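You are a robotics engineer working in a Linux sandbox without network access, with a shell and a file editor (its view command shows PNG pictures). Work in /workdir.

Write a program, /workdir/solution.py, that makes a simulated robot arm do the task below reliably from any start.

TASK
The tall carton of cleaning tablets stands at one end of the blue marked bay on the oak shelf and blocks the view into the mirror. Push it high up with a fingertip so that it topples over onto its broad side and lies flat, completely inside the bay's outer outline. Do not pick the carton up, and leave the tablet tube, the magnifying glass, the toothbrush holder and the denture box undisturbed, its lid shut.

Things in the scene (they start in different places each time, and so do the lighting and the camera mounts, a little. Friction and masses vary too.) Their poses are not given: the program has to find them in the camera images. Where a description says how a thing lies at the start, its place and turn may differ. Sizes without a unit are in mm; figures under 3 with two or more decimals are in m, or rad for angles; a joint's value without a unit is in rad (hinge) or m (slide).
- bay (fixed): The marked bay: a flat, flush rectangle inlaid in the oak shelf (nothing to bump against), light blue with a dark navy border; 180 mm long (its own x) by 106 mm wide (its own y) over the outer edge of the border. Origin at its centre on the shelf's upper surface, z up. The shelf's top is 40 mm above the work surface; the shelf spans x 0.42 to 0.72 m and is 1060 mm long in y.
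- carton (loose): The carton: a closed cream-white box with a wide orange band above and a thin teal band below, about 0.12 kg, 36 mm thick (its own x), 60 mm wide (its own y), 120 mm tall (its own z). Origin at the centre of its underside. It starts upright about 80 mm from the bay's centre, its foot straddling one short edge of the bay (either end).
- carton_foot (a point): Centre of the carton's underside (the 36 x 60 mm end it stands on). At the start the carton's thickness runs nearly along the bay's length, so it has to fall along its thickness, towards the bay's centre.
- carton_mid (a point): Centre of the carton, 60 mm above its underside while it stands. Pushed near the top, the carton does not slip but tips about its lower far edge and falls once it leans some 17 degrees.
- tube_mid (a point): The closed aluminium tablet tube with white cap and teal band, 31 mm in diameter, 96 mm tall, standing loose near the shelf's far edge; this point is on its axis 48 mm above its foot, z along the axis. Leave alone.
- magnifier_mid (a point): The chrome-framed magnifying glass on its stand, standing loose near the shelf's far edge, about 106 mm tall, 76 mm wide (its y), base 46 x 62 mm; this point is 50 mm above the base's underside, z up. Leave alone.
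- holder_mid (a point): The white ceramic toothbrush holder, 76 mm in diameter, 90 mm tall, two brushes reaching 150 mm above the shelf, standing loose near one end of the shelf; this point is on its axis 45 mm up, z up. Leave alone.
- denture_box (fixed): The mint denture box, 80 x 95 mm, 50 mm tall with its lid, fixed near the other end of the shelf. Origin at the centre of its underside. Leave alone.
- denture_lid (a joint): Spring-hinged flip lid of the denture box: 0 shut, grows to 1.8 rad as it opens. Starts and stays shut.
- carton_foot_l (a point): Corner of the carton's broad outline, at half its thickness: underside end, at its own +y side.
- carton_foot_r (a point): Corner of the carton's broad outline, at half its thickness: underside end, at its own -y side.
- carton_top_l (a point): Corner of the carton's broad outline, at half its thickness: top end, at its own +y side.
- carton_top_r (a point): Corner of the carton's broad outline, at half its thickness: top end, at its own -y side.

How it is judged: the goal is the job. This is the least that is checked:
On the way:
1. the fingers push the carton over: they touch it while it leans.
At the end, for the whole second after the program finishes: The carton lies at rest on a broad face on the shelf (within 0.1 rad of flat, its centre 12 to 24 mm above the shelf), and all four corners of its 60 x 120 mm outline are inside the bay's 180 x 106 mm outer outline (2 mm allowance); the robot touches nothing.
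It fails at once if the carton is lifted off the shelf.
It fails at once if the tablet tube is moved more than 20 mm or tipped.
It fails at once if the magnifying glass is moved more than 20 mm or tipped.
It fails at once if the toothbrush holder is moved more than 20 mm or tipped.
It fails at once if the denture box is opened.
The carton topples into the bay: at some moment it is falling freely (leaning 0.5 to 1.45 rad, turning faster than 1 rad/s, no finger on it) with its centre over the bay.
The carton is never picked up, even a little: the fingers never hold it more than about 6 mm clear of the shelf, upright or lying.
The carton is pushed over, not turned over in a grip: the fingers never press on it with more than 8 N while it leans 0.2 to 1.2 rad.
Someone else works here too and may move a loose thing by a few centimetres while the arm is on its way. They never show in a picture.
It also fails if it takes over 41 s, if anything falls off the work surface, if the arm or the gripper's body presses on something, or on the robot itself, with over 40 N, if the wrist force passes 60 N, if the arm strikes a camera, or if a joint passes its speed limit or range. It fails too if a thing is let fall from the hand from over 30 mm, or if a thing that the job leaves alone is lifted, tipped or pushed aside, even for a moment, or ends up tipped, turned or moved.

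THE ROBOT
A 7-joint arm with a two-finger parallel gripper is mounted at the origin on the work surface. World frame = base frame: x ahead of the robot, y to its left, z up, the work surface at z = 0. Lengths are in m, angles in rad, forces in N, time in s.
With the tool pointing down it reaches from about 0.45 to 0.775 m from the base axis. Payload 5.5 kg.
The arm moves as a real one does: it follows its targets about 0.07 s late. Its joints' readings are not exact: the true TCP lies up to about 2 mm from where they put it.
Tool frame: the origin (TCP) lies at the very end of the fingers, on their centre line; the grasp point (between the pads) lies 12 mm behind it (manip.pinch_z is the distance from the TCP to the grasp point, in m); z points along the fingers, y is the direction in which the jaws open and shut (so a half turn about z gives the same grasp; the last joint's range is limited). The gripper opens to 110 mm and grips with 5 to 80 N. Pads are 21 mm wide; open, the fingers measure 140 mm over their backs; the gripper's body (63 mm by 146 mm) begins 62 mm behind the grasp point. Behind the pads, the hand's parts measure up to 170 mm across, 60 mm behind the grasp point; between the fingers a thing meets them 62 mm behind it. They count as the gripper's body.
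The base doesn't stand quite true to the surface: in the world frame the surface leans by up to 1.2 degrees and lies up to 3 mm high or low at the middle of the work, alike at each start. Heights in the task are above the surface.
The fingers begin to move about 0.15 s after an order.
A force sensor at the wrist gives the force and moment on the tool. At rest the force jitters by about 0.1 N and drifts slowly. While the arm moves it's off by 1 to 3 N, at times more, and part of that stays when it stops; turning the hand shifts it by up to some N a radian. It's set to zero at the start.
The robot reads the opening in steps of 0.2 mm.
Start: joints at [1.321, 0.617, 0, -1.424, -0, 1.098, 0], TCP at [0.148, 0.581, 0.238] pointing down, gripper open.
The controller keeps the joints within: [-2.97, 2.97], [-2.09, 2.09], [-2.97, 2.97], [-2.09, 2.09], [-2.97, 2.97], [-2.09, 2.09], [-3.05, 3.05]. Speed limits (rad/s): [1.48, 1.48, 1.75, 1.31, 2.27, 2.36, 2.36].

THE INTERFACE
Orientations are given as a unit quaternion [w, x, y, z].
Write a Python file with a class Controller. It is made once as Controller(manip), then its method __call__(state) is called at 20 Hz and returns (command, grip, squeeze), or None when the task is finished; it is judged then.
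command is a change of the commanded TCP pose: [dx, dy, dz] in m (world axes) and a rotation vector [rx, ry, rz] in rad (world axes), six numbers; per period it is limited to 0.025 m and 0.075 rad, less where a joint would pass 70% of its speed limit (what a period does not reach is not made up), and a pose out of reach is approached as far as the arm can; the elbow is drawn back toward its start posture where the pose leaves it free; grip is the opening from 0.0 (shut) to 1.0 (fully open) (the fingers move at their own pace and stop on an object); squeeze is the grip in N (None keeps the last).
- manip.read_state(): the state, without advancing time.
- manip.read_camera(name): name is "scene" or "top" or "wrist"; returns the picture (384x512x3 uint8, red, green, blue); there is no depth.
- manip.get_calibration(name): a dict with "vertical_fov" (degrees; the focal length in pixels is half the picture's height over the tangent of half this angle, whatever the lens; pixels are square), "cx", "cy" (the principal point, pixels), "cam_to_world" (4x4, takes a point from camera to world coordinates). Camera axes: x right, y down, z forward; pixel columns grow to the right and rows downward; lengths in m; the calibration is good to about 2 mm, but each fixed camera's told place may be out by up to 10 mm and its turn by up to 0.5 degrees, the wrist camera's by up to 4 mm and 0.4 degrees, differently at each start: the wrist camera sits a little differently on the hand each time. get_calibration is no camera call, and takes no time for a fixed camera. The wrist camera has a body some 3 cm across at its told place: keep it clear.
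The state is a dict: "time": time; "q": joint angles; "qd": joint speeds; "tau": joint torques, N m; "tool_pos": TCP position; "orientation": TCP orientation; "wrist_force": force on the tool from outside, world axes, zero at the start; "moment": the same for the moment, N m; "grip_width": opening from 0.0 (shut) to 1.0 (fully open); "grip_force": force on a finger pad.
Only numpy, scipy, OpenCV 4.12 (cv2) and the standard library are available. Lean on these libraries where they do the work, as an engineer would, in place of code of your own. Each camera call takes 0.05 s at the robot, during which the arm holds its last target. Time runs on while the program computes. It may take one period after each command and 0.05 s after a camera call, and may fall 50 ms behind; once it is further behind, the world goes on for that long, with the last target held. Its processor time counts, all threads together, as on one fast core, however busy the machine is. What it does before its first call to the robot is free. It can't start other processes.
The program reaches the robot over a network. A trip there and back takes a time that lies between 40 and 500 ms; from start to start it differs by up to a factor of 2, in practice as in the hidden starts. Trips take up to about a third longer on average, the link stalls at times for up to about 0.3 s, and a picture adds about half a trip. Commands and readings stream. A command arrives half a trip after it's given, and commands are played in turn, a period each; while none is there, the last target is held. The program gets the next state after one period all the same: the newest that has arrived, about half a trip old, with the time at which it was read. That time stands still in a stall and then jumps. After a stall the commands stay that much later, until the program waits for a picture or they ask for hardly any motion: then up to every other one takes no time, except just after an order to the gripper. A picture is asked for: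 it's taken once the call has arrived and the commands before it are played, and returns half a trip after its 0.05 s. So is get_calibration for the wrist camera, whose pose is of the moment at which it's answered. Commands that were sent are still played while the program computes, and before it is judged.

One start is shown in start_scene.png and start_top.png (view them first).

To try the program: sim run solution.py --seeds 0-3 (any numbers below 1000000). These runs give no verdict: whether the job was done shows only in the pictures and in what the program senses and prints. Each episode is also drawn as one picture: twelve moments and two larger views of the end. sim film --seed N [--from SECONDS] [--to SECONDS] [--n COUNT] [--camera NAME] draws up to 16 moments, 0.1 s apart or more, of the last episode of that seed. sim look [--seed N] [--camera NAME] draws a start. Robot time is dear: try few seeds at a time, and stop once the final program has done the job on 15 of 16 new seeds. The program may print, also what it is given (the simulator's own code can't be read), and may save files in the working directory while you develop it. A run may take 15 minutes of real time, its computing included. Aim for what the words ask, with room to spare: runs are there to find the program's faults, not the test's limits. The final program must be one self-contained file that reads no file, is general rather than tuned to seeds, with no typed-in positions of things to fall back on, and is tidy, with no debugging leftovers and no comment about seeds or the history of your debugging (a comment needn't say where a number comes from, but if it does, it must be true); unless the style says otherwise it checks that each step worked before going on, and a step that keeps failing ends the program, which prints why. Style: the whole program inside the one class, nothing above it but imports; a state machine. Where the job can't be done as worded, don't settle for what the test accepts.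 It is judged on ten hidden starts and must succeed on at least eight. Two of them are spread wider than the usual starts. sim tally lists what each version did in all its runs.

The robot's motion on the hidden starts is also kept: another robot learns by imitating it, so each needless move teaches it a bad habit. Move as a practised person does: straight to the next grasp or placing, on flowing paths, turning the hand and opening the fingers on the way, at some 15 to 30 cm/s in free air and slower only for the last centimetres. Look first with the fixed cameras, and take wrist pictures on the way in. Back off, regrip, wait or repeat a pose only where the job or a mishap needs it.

View /workdir/start_scene.png

View /workdir/start_top.png

```bash
cd /workdir; ls -la; sim --help; sim run --help; sim look --help; sim film --help; python3 -c "import sys; print(sys.version)"; nproc
```

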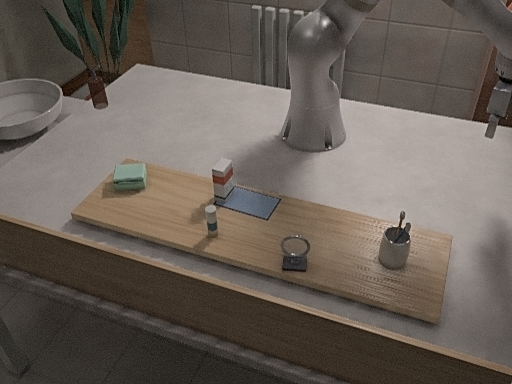

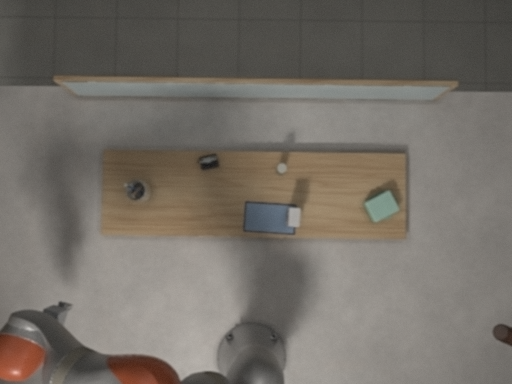

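```text
total 508
drwxr-xr-x  3 agent agent   4096 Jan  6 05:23 .
drwxr-xr-x 23 root  root    4096 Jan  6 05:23 ..
drwxr-xr-x  2 agent agent   4096 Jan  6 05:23 pics
-rw-r--r--  1 agent agent 284660 Jan  1  1970 start_scene.png
-rw-r--r--  1 agent agent 218736 Jan  1  1970 start_top.png
usage: sim [-h] {run,look,film,tally} ...

positional arguments:
  {run,look,film,tally}

options:
  -h, --help            show this help message and exit
usage: sim run [-h] [--seeds SEEDS] [--film] program

positional arguments:
  program

options:
  -h, --help     show this help message and exit
  --seeds SEEDS
  --film
usage: sim look [-h] [--seed SEED] [--camera CAMERA]

options:
  -h, --help       show this help message and exit
  --seed SEED
  --camera CAMERA
usage: sim film [-h] [--seed SEED] [--from START] [--to STOP] [--n N]
                [--camera CAMERA]

options:
  -h, --help       show this help message and exit
  --seed SEED
  --from START
  --to STOP
  --n N
  --camera CAMERA
3.13.15 (main, Aug  5 2026, 12:25:43) [GCC 15.3.0]
4
```

```bash
cd /workdir; for s in 1 2 3; do for c in scene top wrist; do sim look --seed $s --camera $c; done; done; ls -la pics; sim tally; python3 -c "import cv2,scipy,numpy; print(cv2.__version__, scipy.__version__, numpy.__version__)"; pip list 2>/dev/null
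```

```text
picture: /workdir/pics/look_1.png
picture: /workdir/pics/look_2.png
picture: /workdir/pics/look_3.png
picture: /workdir/pics/look_4.png
picture: /workdir/pics/look_5.png
picture: /workdir/pics/look_6.png
picture: /workdir/pics/look_7.png
picture: /workdir/pics/look_8.png
picture: /workdir/pics/look_9.png
total 2108
drwxr-xr-x 2 agent agent   4096 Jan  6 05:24 .
drwxr-xr-x 3 agent agent   4096 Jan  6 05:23 ..
-rw-r--r-- 1 agent agent 279813 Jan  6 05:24 look_1.png
-rw-r--r-- 1 agent agent 217976 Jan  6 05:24 look_2.png
-rw-r--r-- 1 agent agent 215715 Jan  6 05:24 look_3.png
-rw-r--r-- 1 agent agent 279279 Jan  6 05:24 look_4.png
-rw-r--r-- 1 agent agent 218216 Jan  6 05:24 look_5.png
-rw-r--r-- 1 agent agent 211324 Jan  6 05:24 look_6.png
-rw-r--r-- 1 agent agent 273908 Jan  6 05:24 look_7.png
-rw-r--r-- 1 agent agent 218824 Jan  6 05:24 look_8.png
-rw-r--r-- 1 agent agent 214059 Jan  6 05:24 look_9.png
no runs yet
4.12.0 1.16.1 2.3.5
```

```bash
cd /workdir; python3 -c "
import cv2,numpy as np
im=[cv2.imread(f'pics/look_{i}.png') for i in range(1,10)]
print(im[0].shape)
cv2.imwrite('m.png',np.vstack([np.hstack(im[i:i+3]) for i in (0,3,6)]))"
```

View /workdir/m.png

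```text
(384, 512, 3)
```

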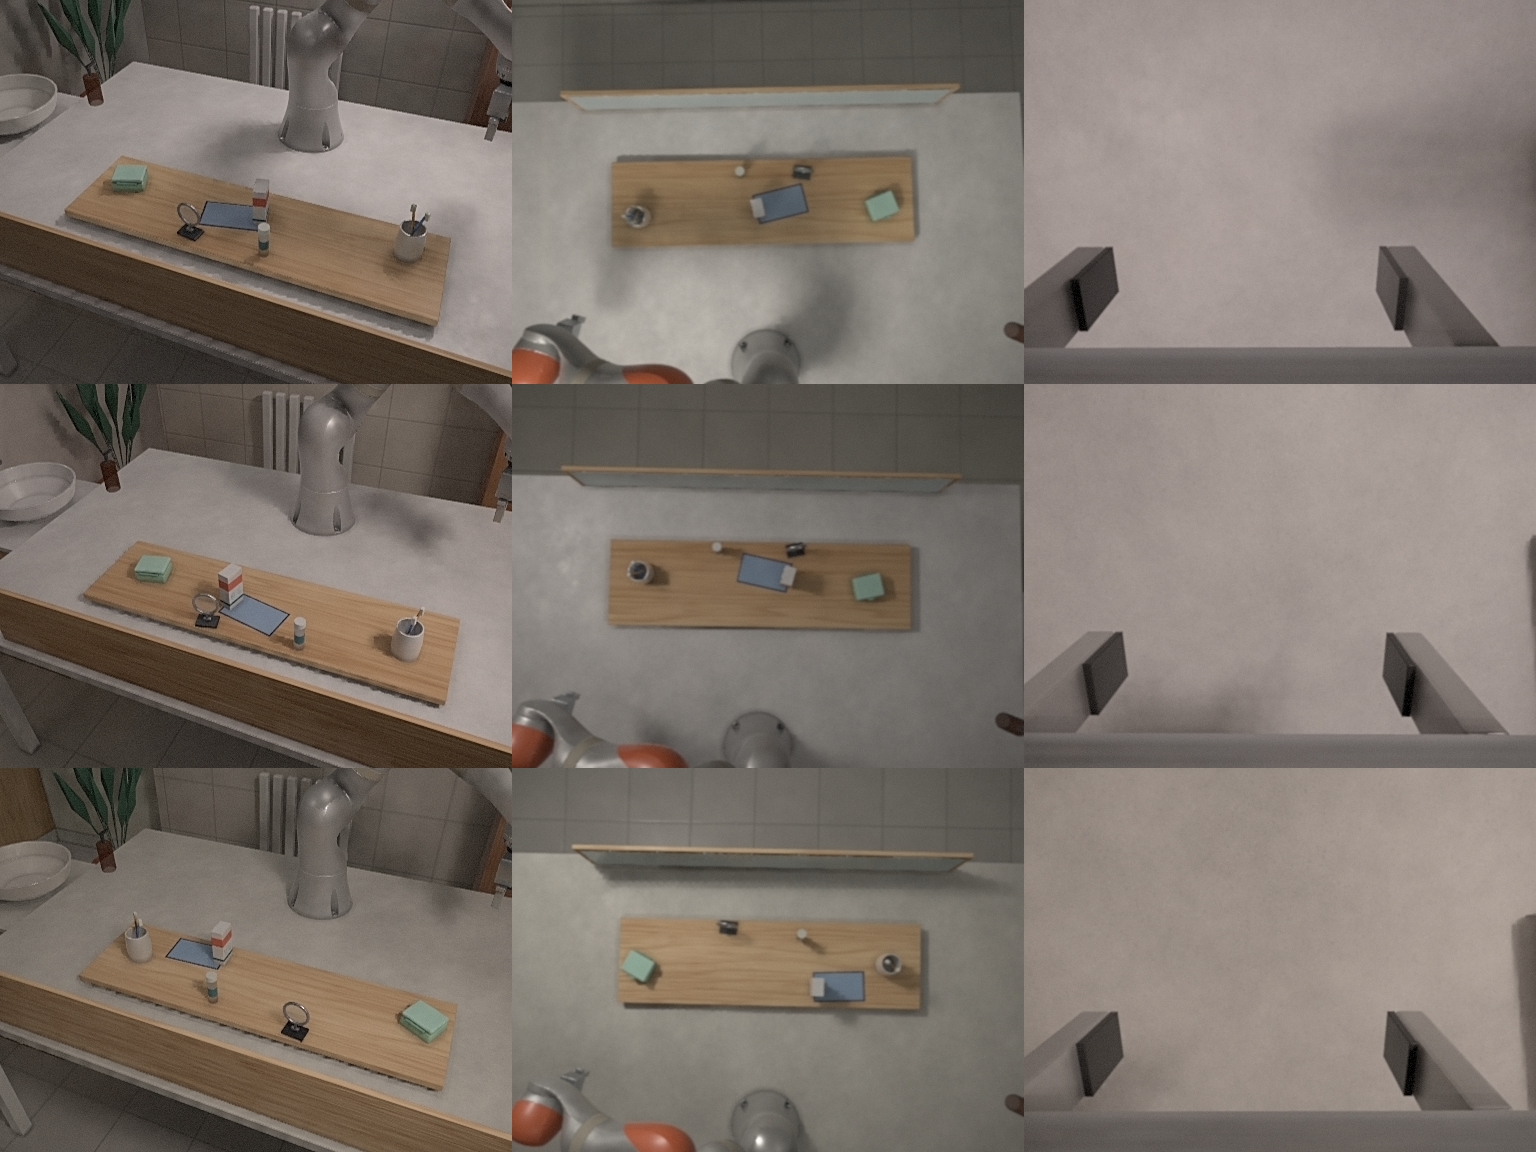

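```bash
cd /workdir; for s in $(seq 4 19); do sim look --seed $s --camera top >/dev/null; done; python3 -c "
import cv2,numpy as np
im=[cv2.imread(f'pics/look_{i}.png')[60:270,50:460] for i in range(10,26)]
cv2.imwrite('m.png',np.vstack([np.hstack(im[i:i+4]) for i in (0,4,8,12)]))"
mkdir -p data
cat > probe.py <<'E'
import numpy as np, pickle, time
class Controller:
    def __init__(s, m):
        s.m=m
        np.set_printoptions(precision=4,suppress=True)
        print([a for a in dir(m) if not a.startswith('_')], m.pinch_z)
        d={}
        print(m.read_state())
        for c in ('top','scene','wrist'):
            d[c]=(m.read_camera(c),m.get_calibration(c))
            print(c,d[c][1], m.read_state()['time'])
        d['state']=m.read_state()
        pickle.dump(d,open('data/probe_%d.pkl'%time.time(),'wb'))
    def __call__(s,st):
        print(st)
        return None
E
sim run probe.py --seeds 1
```

View /workdir/m.png

```text
seed 1: ran (1.72 s)
  peaks (forces smoothed over 0.04 s; joint_speed as a share of its limit): {'wrist_N': 0.03, 'joint_speed': 0.0}
  printed:
    ['IKError', 'get_calibration', 'pinch_z', 'read_camera', 'read_state'] 0.0125
    {'time': 0.0, 'q': array([ 1.321 ,  0.6173,  0.    , -1.4244,  0.    ,  1.0983, -0.    ]), 'qd': array([-0.0016, -0.0003,  0.0019,  0.001 ,  0.001 ,  0.0012,  0.0007]), 'tau': array([ -0.2237, -59.752 ,  -0.5531,  24.9111,  -0.6213,  -0.0231,
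             0.0305]), 'tool_pos': array([0.1483, 0.5814, 0.2375]), 'orientation': array([ 0.0006, -0.6135,  0.7897,  0.0005]), 'wrist_force': array([0., 0., 0.]), 'moment': array([ 0.0037, -0.0084,  0.0025]), 'grip_force': 0.0, 'grip_width': 1.000289592760181}
    top {'vertical_fov': 41.07217693329269, 'cx': 248.887094286872, 'cy': 196.50488040700841, 'cam_to_world': array([[-0.02  , -0.9977,  0.0648,  0.4611],
           [-0.9998,  0.0197, -0.0057,  0.0325],
           [ 0.0044, -0.0649, -0.9979,  1.8355],
           [ 0.    ,  0.    ,  0.    ,  1.    ]])} 0.1
    scene {'vertical_fov': 41.762556903994046, 'cx': 259.41177842802614, 'cy': 200.16851101347797, 'cam_to_world': array([[-0.3696,  0.5905, -0.7174,  1.5484],
           [ 0.9292,  0.2358, -0.2846,  0.412 ],
           [ 0.0011, -0.7718, -0.6358,  0.9862],
           [ 0.    ,  0.    ,  0.    ,  1.    ]])} 0.225
    wrist {'vertical_fov': 56.08351176337655, 'cx': 255.69085622730617, 'cy': 192.67519948290072, 'cam_to_world': array([[ 0.9689, -0.2375, -0.0688,  0.1768],
           [-0.2473, -0.9304, -0.2705,  0.647 ],
           [ 0.0002,  0.2791, -0.9603,  0.3751],
           [ 0.    ,  0.    ,  0.    ,  1.    ]])} 0.3917
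    {'time': 0.3917, 'q': array([ 1.321 ,  0.6173,  0.    , -1.4244, -0.    ,  1.0983,  0.    ]), 'qd': array([ 0.0006,  0.0003, -0.0004, -0.0002,  0.0004,  0.0009,  0.0008]), 'tau': array([ -0.1952, -59.7957,  -0.6246,  24.8626,  -0.6533,  -0.0011,
            -0.0074]), 'tool_pos': array([0.1483, 0.5814, 0.2375]), 'orientation': array([ 0.0006, -0.6135,  0.7897,  0.0005]), 'wrist_force': array([-0.0291, -0.0589, -0.1052]), 'moment': array([-0.0124, -0.0061, -0.0045]), 'grip_force': 0.0, 'grip_width': 1.000289592760181}
1 run
```

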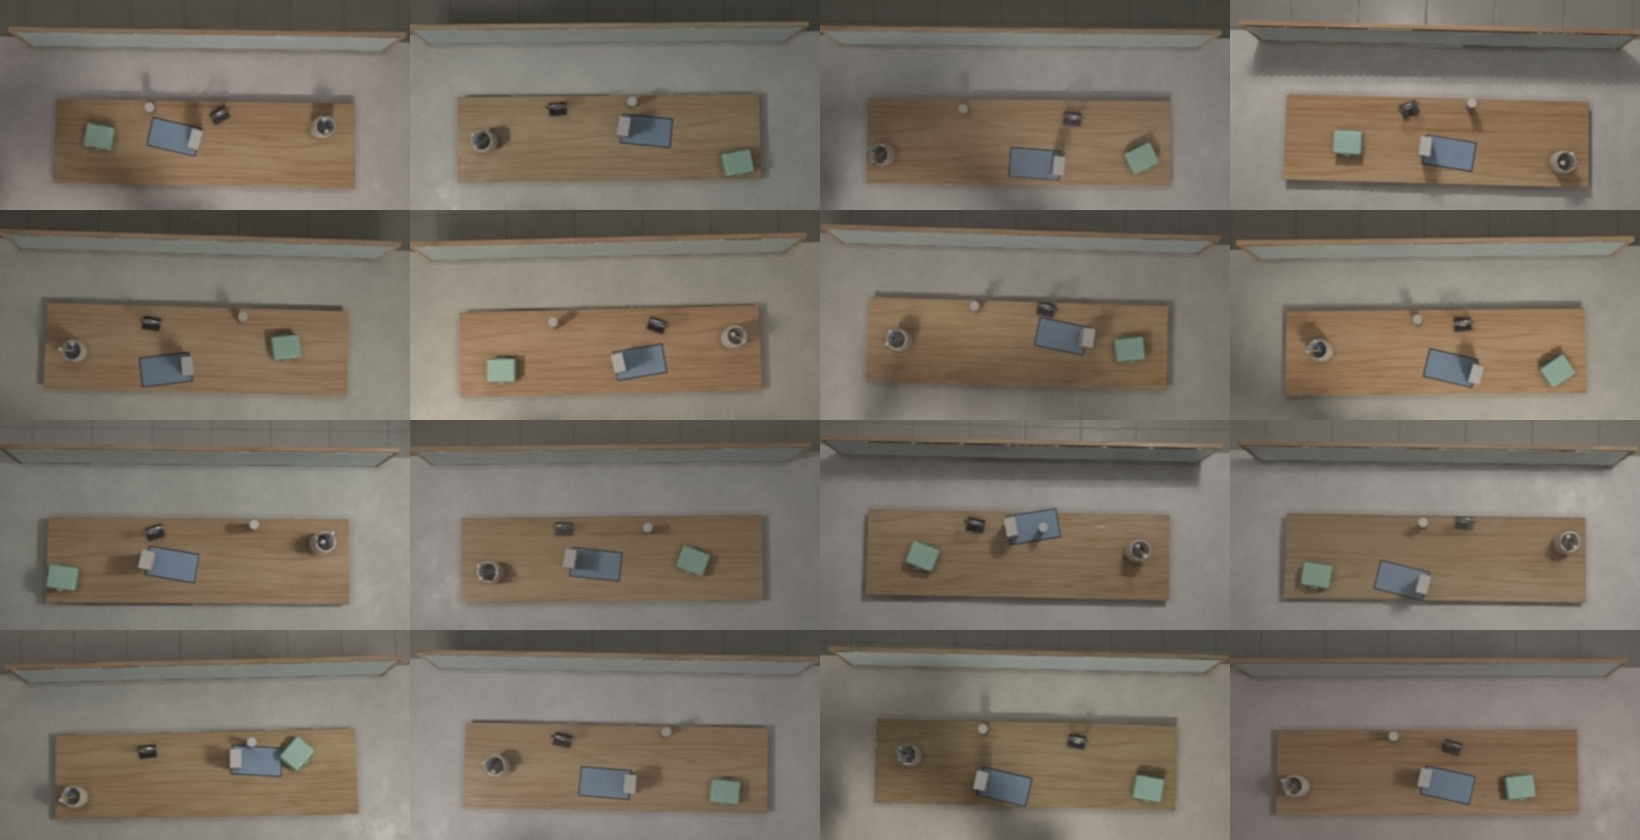

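```bash
cd /workdir; for s in 14 16 12 4; do sim look --seed $s --camera scene; done; python3 -c "
import cv2,numpy as np
a=[cv2.resize(cv2.imread(f'pics/look_{i}.png')[130:250,170:410],None,fx=3,fy=3,interpolation=cv2.INTER_CUBIC) for i in (20,22)]
b=[cv2.resize(cv2.imread(f'pics/look_{i}.png')[140:300,110:350],None,fx=3,fy=3,interpolation=cv2.INTER_CUBIC) for i in (26,27)]
cv2.imwrite('m.png',np.vstack([np.hstack(a),np.hstack(b)]))"
```

View /workdir/m.png

```text
picture: /workdir/pics/look_26.png
picture: /workdir/pics/look_27.png
picture: /workdir/pics/look_28.png
picture: /workdir/pics/look_29.png
```

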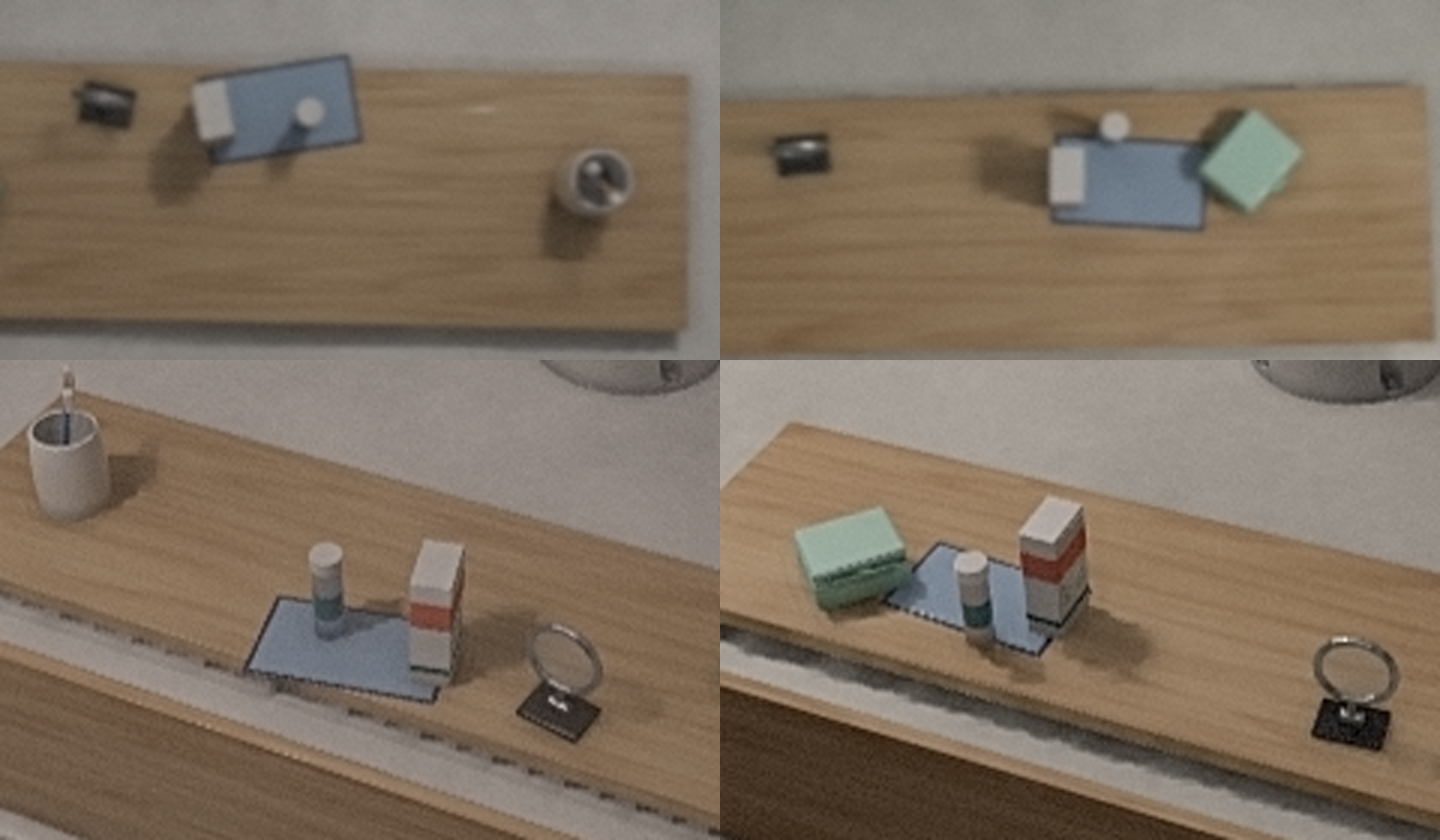

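```bash
cd /workdir; mkdir -p looks; for i in $(seq 4 19); do cp pics/look_$((i+6)).png looks/top_$i.png; done; cp pics/look_2.png looks/top_1.png; cp pics/look_5.png looks/top_2.png; cp pics/look_8.png looks/top_3.png; cp start_top.png looks/top_0.png
time for s in $(seq 20 79); do f=$(sim look --seed $s --camera top | awk '{print $2}'); cp $f looks/top_$s.png; done; python3 -c "
import cv2,numpy as np
im=[cv2.putText(cv2.imread(f'looks/top_{i}.png')[130:262,85:435].copy(),str(i),(3,14),0,.5,(0,255,255)) for i in range(20,80)]
cv2.imwrite('m.png',np.vstack([np.hstack(im[i:i+5]) for i in range(0,60,5)]))"
```

View /workdir/m.png

```text

real	1m22.555s
user	0m2.136s
sys	0m0.468s
```

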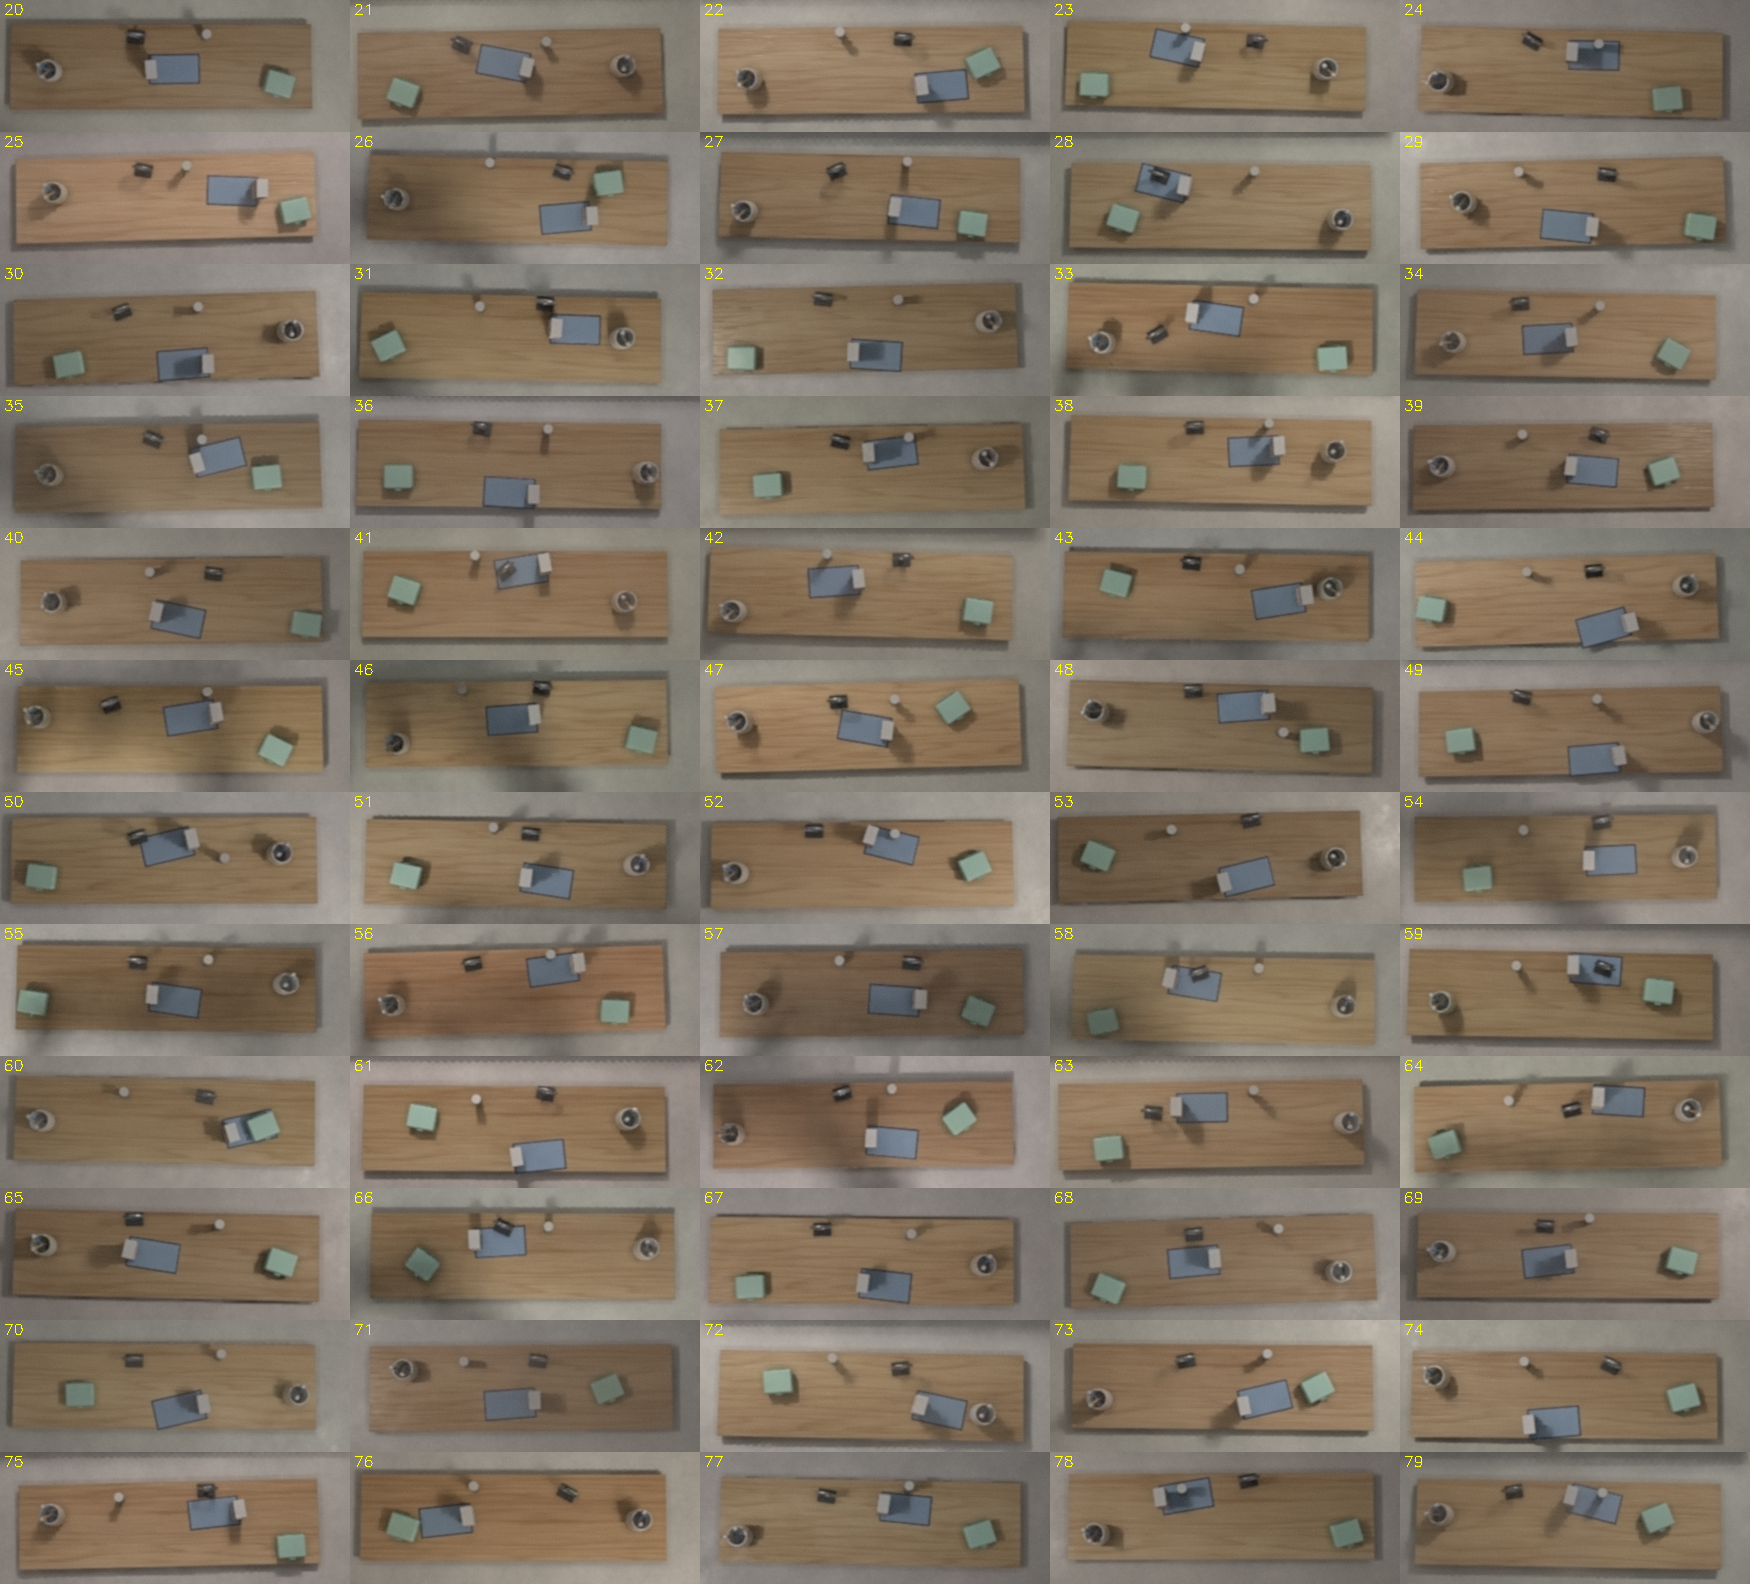

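```bash
cd /workdir; cat > t1.py <<'E'
import cv2,numpy as np
rows=[]
for i in (24,28,41,43,46,53,56,58,60,62,66,79):
    im=cv2.imread(f'looks/top_{i}.png').astype(np.float32)
    L=np.log(im+4)
    ref=np.median(L[255:300,120:400].reshape(-1,3),0)
    L=(L-ref)[130:262,85:435]
    br=L[...,0]-L[...,2]; g=L[...,1]-(L[...,0]+L[...,2])/2; v=L.mean(2)
    print(i,np.exp(ref).round(),np.percentile(br[40:100,40:300],[5,50,80,99]).round(2))
    rows.append(np.hstack([im[130:262,85:435]]+[np.repeat(np.clip(128+k*a,0,255)[...,None],3,2) for k,a in ((180,br),(600,g),(120,v))]))
cv2.imwrite('m.png',np.vstack(rows))
E
python3 t1.py
```

View /workdir/m.png

```text
24 [118. 123. 130.] [-0.38 -0.33 -0.29  0.3 ]
28 [123. 134. 136.] [-0.34 -0.3  -0.25  0.32]
41 [122. 134. 138.] [-0.38 -0.34 -0.31  0.24]
43 [114. 120. 122.] [-0.45 -0.39 -0.21  0.29]
46 [132. 143. 144.] [-0.41 -0.36 -0.29  0.32]
53 [120. 128. 135.] [-0.36 -0.31 -0.23  0.33]
56 [138. 147. 152.] [-0.49 -0.43 -0.39  0.3 ]
58 [132. 140. 143.] [-0.37 -0.34 -0.28  0.25]
60 [135. 142. 147.] [-0.4  -0.36 -0.32  0.25]
62 [159. 163. 172.] [-0.42 -0.37 -0.34  0.3 ]
66 [142. 151. 154.] [-0.42 -0.36 -0.28  0.31]
79 [122. 129. 132.] [-0.37 -0.33 -0.27  0.26]
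[ WARN:0@0.178] global loadsave.cpp:1063 imwrite_ Unsupported depth image for selected encoder is fallbacked to CV_8U.
```

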